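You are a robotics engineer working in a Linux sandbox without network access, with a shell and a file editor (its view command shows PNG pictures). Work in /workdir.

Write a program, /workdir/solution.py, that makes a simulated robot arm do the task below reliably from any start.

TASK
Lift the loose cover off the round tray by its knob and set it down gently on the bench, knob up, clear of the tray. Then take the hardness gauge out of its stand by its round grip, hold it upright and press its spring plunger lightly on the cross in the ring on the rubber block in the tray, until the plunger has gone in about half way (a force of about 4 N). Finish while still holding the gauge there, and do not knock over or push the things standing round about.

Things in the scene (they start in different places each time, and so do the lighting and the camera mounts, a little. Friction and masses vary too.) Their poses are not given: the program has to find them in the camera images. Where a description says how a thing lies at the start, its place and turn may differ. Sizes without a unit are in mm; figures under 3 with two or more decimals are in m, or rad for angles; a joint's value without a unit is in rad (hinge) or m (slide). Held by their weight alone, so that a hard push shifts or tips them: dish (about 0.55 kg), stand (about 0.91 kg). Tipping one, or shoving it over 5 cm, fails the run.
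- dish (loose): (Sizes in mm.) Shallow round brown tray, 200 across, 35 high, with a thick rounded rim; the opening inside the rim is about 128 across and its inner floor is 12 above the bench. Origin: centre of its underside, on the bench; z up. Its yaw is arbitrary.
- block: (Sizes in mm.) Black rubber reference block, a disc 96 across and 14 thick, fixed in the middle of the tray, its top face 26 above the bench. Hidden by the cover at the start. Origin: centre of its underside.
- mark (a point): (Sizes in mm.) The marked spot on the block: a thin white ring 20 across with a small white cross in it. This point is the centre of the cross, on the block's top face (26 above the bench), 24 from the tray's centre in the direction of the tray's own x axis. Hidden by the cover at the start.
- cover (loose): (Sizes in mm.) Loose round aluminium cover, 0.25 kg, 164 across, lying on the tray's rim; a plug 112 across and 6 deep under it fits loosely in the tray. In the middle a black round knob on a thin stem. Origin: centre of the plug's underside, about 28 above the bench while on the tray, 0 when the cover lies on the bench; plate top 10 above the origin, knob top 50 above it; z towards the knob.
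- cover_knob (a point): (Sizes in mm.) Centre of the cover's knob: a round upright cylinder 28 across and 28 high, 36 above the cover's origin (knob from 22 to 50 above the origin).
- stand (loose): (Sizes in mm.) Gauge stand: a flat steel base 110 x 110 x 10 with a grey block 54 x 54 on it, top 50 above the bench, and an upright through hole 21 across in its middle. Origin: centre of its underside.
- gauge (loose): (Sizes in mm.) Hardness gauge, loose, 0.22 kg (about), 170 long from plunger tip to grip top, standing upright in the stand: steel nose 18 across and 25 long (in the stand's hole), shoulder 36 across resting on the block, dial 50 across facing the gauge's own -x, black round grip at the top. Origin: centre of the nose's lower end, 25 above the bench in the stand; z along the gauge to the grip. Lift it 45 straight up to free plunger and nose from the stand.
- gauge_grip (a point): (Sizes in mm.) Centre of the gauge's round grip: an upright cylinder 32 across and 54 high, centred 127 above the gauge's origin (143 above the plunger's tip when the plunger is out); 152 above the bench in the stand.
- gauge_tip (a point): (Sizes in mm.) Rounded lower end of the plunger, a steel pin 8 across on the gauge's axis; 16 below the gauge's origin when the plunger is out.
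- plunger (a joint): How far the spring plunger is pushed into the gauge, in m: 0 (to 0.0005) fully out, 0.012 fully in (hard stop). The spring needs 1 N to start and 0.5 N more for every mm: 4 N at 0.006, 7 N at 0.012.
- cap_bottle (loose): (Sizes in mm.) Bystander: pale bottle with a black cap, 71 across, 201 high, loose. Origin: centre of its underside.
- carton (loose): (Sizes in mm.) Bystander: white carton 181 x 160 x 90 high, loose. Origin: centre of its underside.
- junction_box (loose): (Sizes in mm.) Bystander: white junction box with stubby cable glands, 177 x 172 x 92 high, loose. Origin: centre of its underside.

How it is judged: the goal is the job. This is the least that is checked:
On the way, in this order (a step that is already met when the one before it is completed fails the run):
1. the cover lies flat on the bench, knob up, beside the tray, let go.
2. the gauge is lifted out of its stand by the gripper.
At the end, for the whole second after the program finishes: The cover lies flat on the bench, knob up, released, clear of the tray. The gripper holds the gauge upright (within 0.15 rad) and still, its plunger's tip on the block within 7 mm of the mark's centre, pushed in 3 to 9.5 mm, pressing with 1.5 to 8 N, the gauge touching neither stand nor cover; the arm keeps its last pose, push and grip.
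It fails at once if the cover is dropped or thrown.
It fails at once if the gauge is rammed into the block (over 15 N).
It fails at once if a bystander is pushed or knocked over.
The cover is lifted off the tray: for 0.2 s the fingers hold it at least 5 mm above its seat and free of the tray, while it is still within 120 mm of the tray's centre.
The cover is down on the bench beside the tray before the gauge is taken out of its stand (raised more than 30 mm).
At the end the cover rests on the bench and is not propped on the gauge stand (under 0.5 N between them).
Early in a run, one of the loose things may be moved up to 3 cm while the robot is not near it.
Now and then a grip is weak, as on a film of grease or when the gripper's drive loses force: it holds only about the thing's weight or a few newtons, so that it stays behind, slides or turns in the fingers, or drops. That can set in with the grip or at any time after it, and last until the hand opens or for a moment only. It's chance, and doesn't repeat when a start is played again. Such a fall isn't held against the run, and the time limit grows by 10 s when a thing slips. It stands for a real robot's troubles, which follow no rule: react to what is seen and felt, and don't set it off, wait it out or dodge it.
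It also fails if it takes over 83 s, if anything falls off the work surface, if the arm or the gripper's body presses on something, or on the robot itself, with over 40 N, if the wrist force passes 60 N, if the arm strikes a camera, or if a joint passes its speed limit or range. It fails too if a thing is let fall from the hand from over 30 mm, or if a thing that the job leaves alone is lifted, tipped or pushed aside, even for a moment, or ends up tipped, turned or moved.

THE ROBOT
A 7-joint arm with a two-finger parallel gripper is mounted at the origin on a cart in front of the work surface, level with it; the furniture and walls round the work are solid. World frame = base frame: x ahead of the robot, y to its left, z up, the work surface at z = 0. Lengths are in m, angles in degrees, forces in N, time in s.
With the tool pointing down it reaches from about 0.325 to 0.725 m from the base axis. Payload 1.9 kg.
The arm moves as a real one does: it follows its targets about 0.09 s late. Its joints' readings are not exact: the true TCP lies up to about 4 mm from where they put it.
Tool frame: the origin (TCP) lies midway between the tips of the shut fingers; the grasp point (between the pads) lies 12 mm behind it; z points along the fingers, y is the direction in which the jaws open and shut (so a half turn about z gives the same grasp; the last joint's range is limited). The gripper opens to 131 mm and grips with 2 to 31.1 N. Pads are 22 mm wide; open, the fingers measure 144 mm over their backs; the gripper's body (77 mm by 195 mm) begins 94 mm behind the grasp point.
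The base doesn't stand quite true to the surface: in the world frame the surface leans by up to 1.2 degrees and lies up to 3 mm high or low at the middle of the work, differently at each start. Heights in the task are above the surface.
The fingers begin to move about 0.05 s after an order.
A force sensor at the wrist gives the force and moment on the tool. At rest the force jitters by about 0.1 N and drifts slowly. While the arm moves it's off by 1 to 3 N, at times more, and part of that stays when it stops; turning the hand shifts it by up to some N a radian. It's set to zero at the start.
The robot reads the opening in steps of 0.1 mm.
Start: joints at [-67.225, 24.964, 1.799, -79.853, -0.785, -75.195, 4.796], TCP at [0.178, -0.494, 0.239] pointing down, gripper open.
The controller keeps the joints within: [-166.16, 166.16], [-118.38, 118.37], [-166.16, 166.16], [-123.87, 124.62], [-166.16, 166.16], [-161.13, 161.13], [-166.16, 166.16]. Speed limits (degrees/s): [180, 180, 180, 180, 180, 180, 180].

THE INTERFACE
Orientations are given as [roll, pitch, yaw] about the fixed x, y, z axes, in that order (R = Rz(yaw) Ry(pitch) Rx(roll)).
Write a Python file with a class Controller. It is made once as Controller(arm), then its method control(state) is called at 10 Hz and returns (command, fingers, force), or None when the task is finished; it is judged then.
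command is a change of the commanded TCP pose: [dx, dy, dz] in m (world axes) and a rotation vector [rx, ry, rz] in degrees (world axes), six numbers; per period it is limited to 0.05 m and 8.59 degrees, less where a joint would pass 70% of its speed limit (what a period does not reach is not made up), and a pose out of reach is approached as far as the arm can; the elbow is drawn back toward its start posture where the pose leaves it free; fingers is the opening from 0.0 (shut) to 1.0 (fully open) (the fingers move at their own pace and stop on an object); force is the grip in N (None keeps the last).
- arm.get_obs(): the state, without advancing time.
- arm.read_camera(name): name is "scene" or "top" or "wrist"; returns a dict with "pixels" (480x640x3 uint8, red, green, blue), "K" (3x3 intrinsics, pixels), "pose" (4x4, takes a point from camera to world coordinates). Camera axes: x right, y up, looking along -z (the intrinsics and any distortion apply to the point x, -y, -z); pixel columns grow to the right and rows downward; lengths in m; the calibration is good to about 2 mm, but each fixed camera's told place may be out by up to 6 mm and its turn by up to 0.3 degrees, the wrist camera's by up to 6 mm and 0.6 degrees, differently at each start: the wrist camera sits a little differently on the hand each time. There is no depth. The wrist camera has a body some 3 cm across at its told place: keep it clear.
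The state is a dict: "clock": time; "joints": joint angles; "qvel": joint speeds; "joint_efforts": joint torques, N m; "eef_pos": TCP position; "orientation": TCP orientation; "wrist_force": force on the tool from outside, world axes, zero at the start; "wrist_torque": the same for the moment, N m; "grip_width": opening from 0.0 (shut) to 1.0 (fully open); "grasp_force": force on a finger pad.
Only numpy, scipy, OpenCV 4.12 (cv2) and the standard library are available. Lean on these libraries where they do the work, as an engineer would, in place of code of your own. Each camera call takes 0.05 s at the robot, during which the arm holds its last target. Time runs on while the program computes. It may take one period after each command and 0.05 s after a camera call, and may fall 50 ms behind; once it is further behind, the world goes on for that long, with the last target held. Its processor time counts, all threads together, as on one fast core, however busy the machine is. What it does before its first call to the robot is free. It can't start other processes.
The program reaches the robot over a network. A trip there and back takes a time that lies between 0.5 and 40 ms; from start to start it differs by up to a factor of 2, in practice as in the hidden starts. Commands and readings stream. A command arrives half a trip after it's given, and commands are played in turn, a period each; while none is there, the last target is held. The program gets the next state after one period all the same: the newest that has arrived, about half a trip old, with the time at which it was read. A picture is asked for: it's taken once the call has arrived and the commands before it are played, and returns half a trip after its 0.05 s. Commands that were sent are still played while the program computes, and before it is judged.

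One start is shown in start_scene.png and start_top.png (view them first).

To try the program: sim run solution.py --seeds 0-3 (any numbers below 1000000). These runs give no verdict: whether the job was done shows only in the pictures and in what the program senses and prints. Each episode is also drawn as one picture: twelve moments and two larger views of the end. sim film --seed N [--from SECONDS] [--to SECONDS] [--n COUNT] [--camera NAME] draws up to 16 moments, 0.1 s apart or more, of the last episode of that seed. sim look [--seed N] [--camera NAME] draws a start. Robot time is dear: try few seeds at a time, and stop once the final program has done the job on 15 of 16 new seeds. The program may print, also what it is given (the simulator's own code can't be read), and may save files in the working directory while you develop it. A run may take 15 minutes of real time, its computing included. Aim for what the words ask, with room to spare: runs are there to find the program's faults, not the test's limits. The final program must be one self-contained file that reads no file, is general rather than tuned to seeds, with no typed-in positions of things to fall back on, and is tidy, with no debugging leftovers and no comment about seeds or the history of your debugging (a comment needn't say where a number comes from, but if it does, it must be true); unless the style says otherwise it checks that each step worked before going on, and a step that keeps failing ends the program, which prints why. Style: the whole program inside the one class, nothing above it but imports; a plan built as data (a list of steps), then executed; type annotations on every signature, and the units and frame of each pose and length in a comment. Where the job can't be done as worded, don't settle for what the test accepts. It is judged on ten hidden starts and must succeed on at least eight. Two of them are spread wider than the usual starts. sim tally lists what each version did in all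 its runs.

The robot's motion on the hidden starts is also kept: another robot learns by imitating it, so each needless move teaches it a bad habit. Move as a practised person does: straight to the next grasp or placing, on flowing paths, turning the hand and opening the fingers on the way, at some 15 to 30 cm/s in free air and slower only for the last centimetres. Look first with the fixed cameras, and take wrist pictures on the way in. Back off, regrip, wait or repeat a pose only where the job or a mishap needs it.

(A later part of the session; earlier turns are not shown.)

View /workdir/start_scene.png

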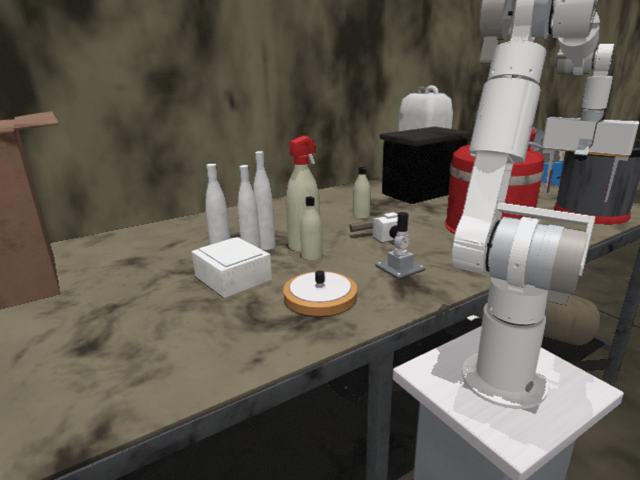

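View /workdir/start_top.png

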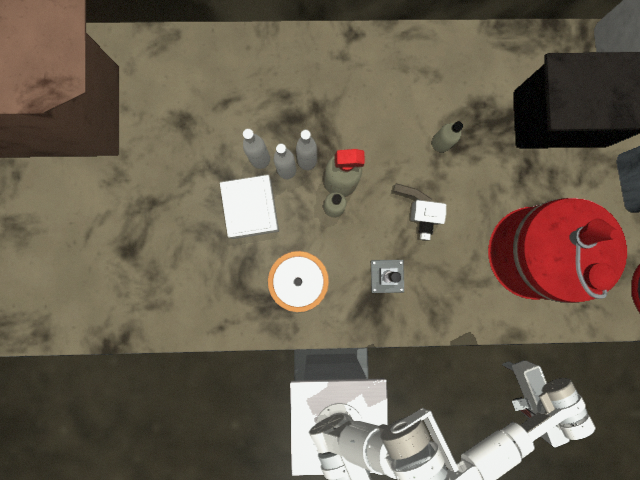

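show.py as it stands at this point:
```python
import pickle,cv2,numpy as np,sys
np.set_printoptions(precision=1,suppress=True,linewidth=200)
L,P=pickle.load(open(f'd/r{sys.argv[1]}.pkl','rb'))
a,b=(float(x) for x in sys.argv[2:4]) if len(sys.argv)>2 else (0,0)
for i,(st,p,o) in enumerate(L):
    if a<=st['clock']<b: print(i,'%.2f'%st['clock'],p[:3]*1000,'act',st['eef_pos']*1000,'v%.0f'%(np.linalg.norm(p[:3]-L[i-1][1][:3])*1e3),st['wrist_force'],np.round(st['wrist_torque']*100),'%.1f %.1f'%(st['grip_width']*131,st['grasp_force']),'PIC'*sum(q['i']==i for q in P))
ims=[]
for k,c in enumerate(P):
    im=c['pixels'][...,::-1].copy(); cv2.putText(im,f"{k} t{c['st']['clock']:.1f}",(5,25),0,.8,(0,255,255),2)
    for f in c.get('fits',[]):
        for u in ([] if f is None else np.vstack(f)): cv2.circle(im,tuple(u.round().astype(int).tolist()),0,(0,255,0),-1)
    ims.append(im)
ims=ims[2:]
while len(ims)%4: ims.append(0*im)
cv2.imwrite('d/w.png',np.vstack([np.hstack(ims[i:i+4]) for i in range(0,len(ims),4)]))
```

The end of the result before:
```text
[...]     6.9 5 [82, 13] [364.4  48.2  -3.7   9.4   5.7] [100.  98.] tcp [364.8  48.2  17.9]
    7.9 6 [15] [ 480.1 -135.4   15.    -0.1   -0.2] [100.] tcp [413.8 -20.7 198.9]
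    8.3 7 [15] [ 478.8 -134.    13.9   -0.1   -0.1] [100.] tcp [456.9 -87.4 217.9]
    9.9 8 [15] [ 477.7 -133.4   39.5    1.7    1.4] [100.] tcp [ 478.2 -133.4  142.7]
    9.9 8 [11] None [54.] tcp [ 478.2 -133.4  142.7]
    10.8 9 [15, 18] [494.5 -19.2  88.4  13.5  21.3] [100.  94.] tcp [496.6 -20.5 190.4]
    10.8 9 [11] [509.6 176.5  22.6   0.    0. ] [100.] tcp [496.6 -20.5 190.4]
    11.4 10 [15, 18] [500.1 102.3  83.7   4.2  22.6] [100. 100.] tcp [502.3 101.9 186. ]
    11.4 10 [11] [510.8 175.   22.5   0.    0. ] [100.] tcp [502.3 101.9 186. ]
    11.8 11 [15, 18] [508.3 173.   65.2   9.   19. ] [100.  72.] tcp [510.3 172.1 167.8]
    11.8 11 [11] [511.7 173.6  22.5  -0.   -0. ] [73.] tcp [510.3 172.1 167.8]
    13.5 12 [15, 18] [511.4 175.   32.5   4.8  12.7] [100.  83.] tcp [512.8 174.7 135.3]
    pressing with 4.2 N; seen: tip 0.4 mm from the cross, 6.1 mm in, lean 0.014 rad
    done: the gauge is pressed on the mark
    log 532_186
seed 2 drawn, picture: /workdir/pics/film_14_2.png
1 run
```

```bash
cd /workdir; python3 show.py 532_186 0 20
```

View /workdir/d/w.png

```text
0 0.00 [ 178.5 -493.1  239. ] act [ 178.2 -491.   236.2] v754 [0. 0. 0.] [ 0.  0. -0.] 131.0 0.0 PICPIC
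1 0.24 [ 182.5 -485.5  239. ] act [ 178.1 -491.   236.3] v9 [ 0.1 -0.2 -0. ] [-0.  1.  1.] 129.4 0.0 
2 0.34 [ 191.4 -468.5  239. ] act [ 178.3 -490.9  236.8] v19 [-0.7 -1.1 -0.2] [-7.  1.  0.] 112.8 0.0 
3 0.44 [ 203.8 -445.   239. ] act [ 181.8 -484.1  237.1] v27 [ 0.  -2.1 -0.7] [-9.  1. -0.] 92.0 0.0 
4 0.54 [ 216.7 -420.4  239. ] act [ 190.1 -468.   237.7] v28 [ 0.5 -0.9  0.4] [-5.  3.  1.] 75.3 0.0 
5 0.64 [ 229.6 -395.9  239. ] act [ 202.8 -444.9  238.2] v28 [-0.9  1.   0.1] [ 0. -1. -0.] 72.4 0.0 
6 0.74 [ 242.5 -371.4  239. ] act [ 215.9 -420.4  238.8] v28 [-0.2 -0.1 -0.4] [ 2.  0. -0.] 72.1 0.0 
7 0.84 [ 255.4 -346.9  239. ] act [ 228.8 -395.9  239.1] v28 [0.5 0.2 0.2] [1. 0. 0.] 72.0 0.0 
8 0.94 [ 268.3 -322.4  239. ] act [ 241.6 -371.4  239.3] v28 [-1.  -0.1  0.7] [0. 0. 0.] 72.0 0.0 
9 1.04 [ 281.3 -297.8  239. ] act [ 254.5 -346.9  239.4] v28 [-0.6 -0.2  0.9] [2. 0. 1.] 72.0 0.0 
10 1.14 [ 294.2 -273.3  239. ] act [ 267.3 -322.5  239.5] v28 [-0.6 -0.9  1.4] [ 1.  1. -0.] 72.0 0.0 
11 1.24 [ 307.1 -248.8  239. ] act [ 280.1 -298.   239.6] v28 [-0.1  0.4  0.1] [ 1.  1. -1.] 72.0 0.0 
12 1.34 [ 320.  -224.3  239. ] act [ 292.9 -273.6  239.7] v28 [ 0.1 -0.7 -1.7] [ 1.  2. -0.] 72.0 0.0 
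13 1.44 [ 332.9 -199.8  239. ] act [ 305.8 -249.2  239.8] v28 [-0.2  0.5 -1.3] [ 2.  1. -1.] 72.0 0.0 
14 1.54 [ 345.8 -175.2  239. ] act [ 318.6 -224.8  239.8] v28 [-0.2  1.1 -1.7] [ 1.  1. -1.] 72.0 0.0 
15 1.64 [ 358.7 -150.7  239. ] act [ 331.4 -200.4  239.8] v28 [ 0.7 -0.1 -0.7] [ 1. -0.  0.] 72.0 0.0 
16 1.74 [ 371.6 -126.2  239. ] act [ 344.3 -176.   239.9] v28 [-0.6 -0.5 -0.3] [1. 1. 0.] 72.0 0.0 
17 1.84 [ 384.5 -101.7  239. ] act [ 357.2 -151.6  239.9] v28 [ 1.4  0.3 -0.6] [ 2. -0.  0.] 72.0 0.0 
18 1.94 [397.4 -77.2 239. ] act [ 369.7 -127.   239.9] v28 [-2.   0.5 -0.3] [ 1.  1. -0.] 72.0 0.0 
19 2.04 [410.3 -52.6 239. ] act [ 382.6 -102.7  240. ] v28 [-0.1 -0.   0.3] [ 2.  1. -0.] 72.0 0.0 
20 2.14 [423.2 -28.1 239. ] act [395.4 -78.3 240. ] v28 [-0.4  0.2  0.2] [ 1. -0. -1.] 72.0 0.0 
21 2.24 [436.1  -3.6 239. ] act [408.3 -53.9 239.9] v28 [-1.1  0.9  0.2] [-0.  1. -0.] 72.0 0.0 
22 2.34 [449.   20.9 239. ] act [421.2 -29.5 239.9] v28 [-0.1  0.5 -0. ] [ 1.  1. -0.] 72.0 0.0 
23 2.44 [461.9  45.5 238. ] act [434.1  -5.  239.8] v28 [-1.6  0.1 -0.1] [ 1. -1. -1.] 72.0 0.0 
24 2.54 [474.8  70.  229.6] act [447.1  19.4 239.6] v29 [-0.1  0.4  0.8] [ 2.  0. -0.] 72.0 0.0 
25 2.64 [487.8  94.5 211. ] act [460.4  43.8 238.2] v33 [-0.4 -0.1 -0. ] [ 1. -0. -1.] 72.0 0.0 
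26 2.74 [500.3 118.8 184.9] act [473.4  68.2 230.3] v38 [ 0.4  1.6 -0.5] [1. 0. 0.] 72.0 0.0 PIC
27 2.92 [511.  141.7 157.1] act [486.   96.1 207.8] v38 [-3.1 -0.5  0.6] [-14.  19.  -1.] 72.0 0.0 
28 3.02 [520.5 163.1 129.2] act [500.9 115.1 188.7] v37 [0.5 0.4 0.1] [ 4. -2. -0.] 72.0 0.0 
29 3.12 [527.4 178.4 101.3] act [509.8 138.4 159.1] v32 [0.2 1.  0.1] [ 0. -1. -0.] 72.0 0.0 PIC
30 3.29 [531.7 185.3  74.7] act [517.6 163.8 124.5] v28 [-2.3 -1.2 -0.2] [-9. 20.  0.] 72.0 0.0 
31 3.39 [532.4 186.1  55.9] act [529.9 175.1 105.9] v19 [0.5 0.8 1.8] [ 6. -7.  1.] 72.0 0.0 
32 3.49 [532.4 186.1  47.6] act [530.8 184.7  76.8] v8 [-0.4  1.7 -0.3] [ 7. -5.  1.] 72.0 0.0 
33 3.59 [532.4 186.1  46.5] act [531.9 184.7  57.4] v1 [ 0.3  0.3 -0.3] [ 1. -3.  1.] 72.0 0.0 
34 3.69 [532.4 186.1  46.5] act [532.1 184.8  48.3] v0 [-0.2  0.4 -0. ] [ 1. -2. -0.] 72.0 0.0 
35 3.79 [532.4 186.1  46.5] act [532.1 185.2  46.8] v0 [-0.6  0.7  0.1] [-1.  1. -0.] 70.5 0.0 
36 3.89 [532.4 186.1  46.5] act [532.8 185.8  47.3] v0 [-0.3  0.9  0.4] [ 1. -0. -0.] 53.8 0.0 
37 3.99 [532.4 186.1  46.5] act [532.6 185.9  46.9] v0 [-0.2  0.8  0.1] [ 0. -1.  0.] 32.9 0.0 
38 4.09 [532.4 186.1  47.1] act [532.7 185.4  46.8] v1 [-0.1 -0.1  1.5] [-12.   2.   0.] 27.4 28.0 
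39 4.19 [532.4 186.1  51.5] act [532.7 185.4  46.8] v4 [-0.3 -0.2  1.8] [-18.   2.  -0.] 27.4 28.0 
40 4.29 [532.4 186.1  60.4] act [532.7 185.5  46.9] v9 [ 0.6 -0.3 -0.6] [-23. -14.  -0.] 27.4 28.0 
41 4.39 [531.6 185.4  70.7] act [530.7 186.4  49. ] v10 [-0.8  0.4 -2.7] [ 1.  1. -1.] 27.4 28.0 
42 4.49 [525.1 180.1  79.6] act [530.9 187.1  58. ] v12 [-1.   2.  -1.6] [ 4. -2.  0.] 27.4 28.0 
43 4.59 [510.5 168.2  84. ] act [531.4 185.9  69.5] v19 [ 0.7  1.3 -1.8] [  6. -11.   0.] 27.4 28.0 
44 4.69 [490.3 151.6  84.5] act [525.7 181.2  78.9] v26 [ 1.3  1.3 -0.2] [ 12. -17.   0.] 27.4 28.0 
45 4.79 [469.2 134.3  84.5] act [511.3 169.3  83.9] v27 [ 1.4  2.2 -1.8] [ 6. -7.  1.] 27.4 28.0 
46 4.89 [448.2 117.   84.5] act [491.5 153.1  85.3] v27 [-0.  -0.3 -1.6] [0. 0. 0.] 27.4 28.0 
47 4.99 [427.1  99.8  84.5] act [470.5 136.   85.7] v27 [-1.1  0.2 -4.1] [1. 1. 1.] 27.4 28.0 
48 5.09 [406.1  82.5  84.5] act [449.7 118.7  86. ] v27 [ 0.4  0.  -3.8] [2. 0. 0.] 27.4 28.0 
49 5.19 [385.8  65.9  84. ] act [428.9 101.5  86.3] v26 [ 0.5  0.6 -3.4] [ 0.  0. -0.] 27.4 28.0 
50 5.29 [371.4  54.   79.4] act [408.2  84.2  86.4] v19 [-0.6  1.5 -2.9] [0. 2. 0.] 27.4 28.0 PIC
51 5.47 [365.2  48.8  69.3] act [386.4  65.3  85.6] v13 [ 1.3  1.2 -1.5] [  8. -17.   1.] 27.4 28.0 
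52 5.57 [364.7  48.2  55.7] act [375.5  56.8  81.1] v14 [-2.5  0.9 -0.7] [-11.  18.  -1.] 27.4 28.0 
53 5.67 [364.8  48.2  41.9] act [368.1  50.1  71.5] v14 [-0.6 -0.1 -2.3] [-3. 10. -0.] 27.4 28.0 
54 5.77 [364.8  48.2  31.8] act [367.9  49.5  58.4] v10 [ 0.2 -0.3 -0.8] [ 0. -1. -0.] 27.4 28.0 
55 5.87 [364.8  48.2  27.2] act [367.4  49.6  44.5] v5 [-0.5 -0.9 -2.2] [ 2. -1. -0.] 27.4 28.0 
56 5.97 [364.8  48.2  25.7] act [367.1  49.6  34. ] v2 [-0.7  1.2 -2.3] [ 0. -2.  0.] 27.4 28.0 
57 6.07 [364.8  48.2  24.2] act [366.2  49.1  28.4] v2 [-0.6  0.8 -1.7] [ 0.  0. -0.] 27.4 28.0 
58 6.17 [364.8  48.2  22.7] act [366.   48.9  26.3] v2 [-0.1  0.7 -1.6] [1. 1. 0.] 27.4 28.0 
59 6.27 [364.8  48.2  21.2] act [365.8  48.7  24.6] v2 [ 0.3 -0.  -1.7] [ 0.  1. -0.] 27.4 28.0 
60 6.37 [364.8  48.2  19.7] act [365.4  48.5  22.8] v2 [ 0.1  1.  -1.8] [ 2. -1.  1.] 27.4 28.0 
61 6.47 [364.8  48.2  18.2] act [365.   48.4  21.1] v2 [-0.1  0.9 -1.6] [1. 0. 0.] 27.4 28.0 
62 6.57 [364.8  48.2  16.7] act [364.8  48.4  19.4] v2 [-0.1  0.7 -2. ] [ 1. -0. -0.] 27.4 28.0 
63 6.67 [364.8  48.2  18.4] act [364.7  48.1  18.4] v2 [-1.9  0.1  6.5] [34. 29.  5.] 27.4 28.1 
64 6.77 [364.8  48.2  18.4] act [365.4  48.1  17.9] v0 [ 2.3  1.3 -0.3] [  4. -16.   1.] 29.0 0.0 
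65 6.87 [364.8  48.2  19.4] act [364.4  48.2  17.6] v1 [-0.2  0.6  0.9] [-1.  2. -0.] 45.6 0.0 PIC
66 7.04 [364.8  48.2  27.2] act [364.8  48.2  18. ] v8 [-0.   0.4  0.2] [ 0. -2. -0.] 70.7 0.0 
67 7.14 [364.8  48.2  44.7] act [363.7  48.   18.7] v18 [ 0.9  0.8 -0.2] [ 1. -1. -1.] 71.8 0.0 
68 7.24 [364.8  48.2  69.1] act [363.5  48.1  26.6] v24 [ 0.2  0.1 -0.4] [ 1. -2. -1.] 72.0 0.0 
69 7.34 [365.3  47.4  94.4] act [363.7  48.2  43.6] v25 [-1.6  1.  -0.9] [ 1. -1. -1.] 72.0 0.0 
70 7.44 [370.1  40.6 119.7] act [364.2  48.3  67.4] v27 [-0.3 -0.4  0.2] [ 2.  1. -0.] 72.0 0.0 
71 7.54 [380.6  25.5 145. ] act [365.2  47.5  93. ] v31 [-0.9  1.6 -0.1] [ 6.  5. -1.] 72.0 0.0 
72 7.64 [395.3   4.5 170.4] act [369.7  41.7 118.5] v36 [-0.5  1.   0.4] [ 7.  7. -1.] 72.0 0.0 
73 7.74 [410.5 -17.3 194.7] act [379.9  27.4 143.9] v36 [-0.9  0.7 -1.2] [3. 5. 1.] 72.0 0.0 
74 7.84 [425.8 -39.2 212.2] act [394.2   6.8 169.1] v32 [-2.3 -2.  -1.5] [ 0.  2. -1.] 72.0 0.0 
75 7.94 [440.9 -61.3 219.8] act [409.7 -15.2 193.5] v28 [-1.5  0.5  0.3] [-0. -0.  0.] 72.0 0.0 PIC
76 8.12 [454.8 -84.8 218.8] act [425.2 -40.2 213.2] v27 [-2.6  2.6  0. ] [14. 22. -0.] 72.0 0.0 
77 8.22 [ 467.6 -108.3  215.2] act [439.6 -58.5 219. ] v27 [-0.7 -0.5  0.5] [-4. -2. -1.] 72.0 0.0 
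78 8.32 [ 476.1 -125.8  205.5] act [453.7 -81.7 218.9] v22 [0.1 1.2 0.4] [ 1. -2.  1.] 72.0 0.0 PIC
79 8.50 [ 479.  -133.6  187.9] act [ 465.9 -108.6  212.8] v19 [-1.4  1.1 -0.4] [13. 14.  1.] 72.0 0.0 
80 8.60 [ 478.9 -134.1  166. ] act [ 476.4 -122.9  206.2] v22 [ 2.3 -0.8 -0.2] [ -9. -10.  -1.] 72.0 0.0 
81 8.70 [ 478.8 -134.   144.7] act [ 478.6 -132.7  188.1] v21 [ 1.2 -0.3  0.3] [-4. -5. -1.] 72.0 0.0 
82 8.80 [ 478.8 -134.   129.5] act [ 478.7 -133.5  166.6] v15 [0.2 0.1 0.9] [-1.  2.  1.] 72.0 0.0 
83 8.90 [ 478.8 -134.   122.7] act [ 478.3 -132.9  145.5] v7 [ 0.3  0.9 -0.1] [ 0. -0. -0.] 72.0 0.0 
84 9.00 [ 478.8 -134.   121.9] act [ 477.8 -132.6  129.8] v1 [-1.1  0.5 -0.3] [-0. -1. -1.] 72.0 0.0 
85 9.10 [ 478.8 -134.   121.9] act [ 478.1 -132.6  122.5] v0 [-0.1  0.4 -0.3] [ 0. -1. -0.] 72.0 0.0 
86 9.20 [ 478.8 -134.   121.9] act [ 478.8 -133.4  121.7] v0 [ 0.   0.5 -0.2] [ 0. -0. -0.] 70.5 0.0 
87 9.30 [ 478.8 -134.   121.9] act [ 478.8 -133.6  121.2] v0 [-0.   0.2 -0.3] [0. 0. 0.] 53.8 0.0 
88 9.40 [ 478.8 -134.   121.9] act [ 478.9 -133.4  121.4] v0 [0.4 2.3 0.6] [22. -7. -0.] 32.9 0.2 
89 9.50 [ 478.8 -134.   122.5] act [ 478.9 -133.6  121.2] v1 [ 0.4  0.6 -0.7] [10. -8. -1.] 31.6 27.8 
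90 9.60 [ 478.8 -134.   127.9] act [ 478.8 -133.5  121.2] v5 [ 0.3  0.3 -1. ] [ 10. -11.   1.] 31.6 27.8 
91 9.70 [ 478.8 -134.   139.9] act [ 478.7 -133.5  121.9] v12 [ 0.9  0.1 -1.6] [  8. -19.  -0.] 31.6 27.8 
92 9.80 [ 478.8 -134.   156.7] act [ 477.9 -132.8  126.3] v17 [ 1.3  0.4 -3.9] [ 16. -34.  -1.] 31.6 27.8 
93 9.90 [ 478.8 -134.   173.4] act [ 478.2 -133.3  138.8] v17 [ 0.9  0.4 -3.2] [ 21. -26.   0.] 31.6 27.8 PIC
94 10.08 [ 478.9 -133.   185.4] act [ 479.  -135.1  158.8] v12 [ 1.1 -0.4 -3. ] [ -9. -18.   0.] 31.6 27.8 
95 10.18 [ 480.3 -124.7  190.8] act [ 476.  -132.9  169.7] v10 [-1.5 -0.1 -3.2] [ 9.  9. -1.] 31.6 27.8 
96 10.28 [ 483.4 -106.3  191.5] act [ 478.7 -133.8  184.2] v19 [ 0.4 -0.6 -1.6] [-7. -3. -0.] 31.6 27.8 
97 10.38 [487.6 -80.6 191.5] act [ 479.  -126.2  189.4] v26 [-1.  -0.4 -1.8] [-13.   4.   0.] 31.6 27.8 
98 10.48 [492.1 -54.  191.5] act [ 483.4 -107.3  190.9] v27 [-0.7 -0.3 -2.4] [-5. -3. -0.] 31.6 27.8 
99 10.58 [496.5 -27.3 191.5] act [487.2 -81.  190.6] v27 [ 0.7  0.3 -2.7] [1. 1. 1.] 31.6 27.8 
100 10.68 [501.   -0.6 191.5] act [491.8 -54.  190.7] v27 [ 0.2  1.1 -3.3] [2. 2. 0.] 31.6 27.8 
101 10.78 [504.9  25.8 191.3] act [495.9 -27.2 190.4] v27 [-0.3 -0.  -2.3] [2. 0. 0.] 31.6 27.8 PIC
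102 10.97 [505.9  50.8 190.3] act [500.8   5.  190.9] v25 [-0.5  1.2 -2.7] [ 8.  3. -1.] 31.6 27.8 
103 11.07 [504.3  74.4 188.4] act [503.9  17.7 191.2] v24 [-1.2 -2.3 -0.5] [-27.  -6.  -1.] 31.4 27.8 
104 11.17 [502.7  98.  186.6] act [505.4  50.6 189.5] v24 [-0.6  2.9 -2.2] [24. -4. -1.] 31.6 27.8 
105 11.27 [503.7 123.  185. ] act [504.4  71.2 188.4] v25 [-0.2  0.3 -2.7] [-8. -1. -0.] 31.6 27.8 
106 11.37 [507.6 148.3 180.5] act [502.6  95.7 186.5] v26 [-1.2 -0.8 -3. ] [2. 9. 0.] 31.6 27.8 PIC
107 11.55 [511.2 166.2 171.8] act [502.7 126.4 183.9] v20 [-1.8  0.6 -2.1] [ 6. 25. -0.] 31.6 27.8 
108 11.65 [513.  173.9 161.6] act [509.6 139.9 181. ] v13 [ 1. -2. -2.] [-24. -16.  -0.] 31.4 27.8 
109 11.75 [513.2 174.7 152.8] act [509.9 169.  170.6] v9 [ 0.3  4.3 -1.8] [39.  2.  1.] 31.6 27.8 PIC
110 11.93 [512.9 174.6 148.7] act [512.4 173.6 159. ] v4 [-0.7  0.7 -1.5] [-0. 11. -0.] 31.6 27.8 
111 12.03 [512.9 174.6 148.2] act [514.9 174.2 154.4] v1 [ 0.8  0.7 -2.1] [  5. -12.  -0.] 31.6 27.8 
112 12.13 [512.9 174.6 146.7] act [512.  173.7 147.8] v2 [-0.5  0.9 -3.9] [0. 5. 0.] 31.6 27.8 
113 12.23 [512.9 174.6 145.2] act [513.2 174.1 147.8] v2 [ 0.4  0.4 -2. ] [ 2. -3. -0.] 31.6 27.8 
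114 12.33 [512.9 174.6 143.7] act [513.3 174.5 146.8] v2 [ 0.2  0.8 -2.3] [ 3. -2.  0.] 31.6 27.8 
115 12.43 [512.9 174.6 142.2] act [512.9 174.6 145. ] v2 [-0.4  0.5 -2.1] [ 2.  0. -1.] 31.6 27.8 
116 12.53 [512.9 174.6 140.7] act [512.9 174.6 143.4] v2 [-0.2  0.4 -2.7] [ 1. -0.  0.] 31.6 27.8 
117 12.63 [512.9 174.6 139.2] act [512.9 174.7 141.8] v2 [-0.4  0.1 -1.3] [ 1.  1. -0.] 31.6 27.8 
118 12.73 [512.9 174.6 137.7] act [512.9 174.7 140.7] v2 [-0.4  0.4 -0.6] [-0. 11.  0.] 31.6 27.8 
119 12.83 [512.9 174.6 137.1] act [513.  174.7 139.2] v1 [-0.7  1.   0.4] [ 0. 13.  1.] 31.6 27.8 
120 12.93 [512.9 174.6 136.3] act [513.  174.7 137.8] v1 [-1.   0.3  0.6] [-0. 16. -0.] 31.6 27.8 
121 13.03 [512.9 174.6 135.8] act [513.  174.7 137.1] v0 [-0.7  0.6  0.9] [-0. 19. -1.] 31.6 27.8 
122 13.13 [512.9 174.6 135.8] act [513.  174.7 136.3] v0 [-1.   0.7  1.5] [-1. 18. -1.] 31.6 27.8 
123 13.23 [512.9 174.6 135.8] act [513.  174.7 135.8] v0 [-1.   0.7  1.6] [ 0. 19. -1.] 31.6 27.8 
124 13.33 [512.9 174.6 135.8] act [512.9 174.7 135.6] v0 [-0.9  0.6  1.9] [ 3. 12. -0.] 31.6 27.8 
125 13.43 [512.9 174.6 135.8] act [512.8 174.6 135.4] v0 [-0.7  0.6  1.9] [ 4.  3. -0.] 31.6 27.8 
126 13.53 [512.9 174.6 135.8] act [512.8 174.6 135.4] v0 [-0.7  0.8  1.7] [4. 4. 0.] 31.6 27.8 PIC
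```

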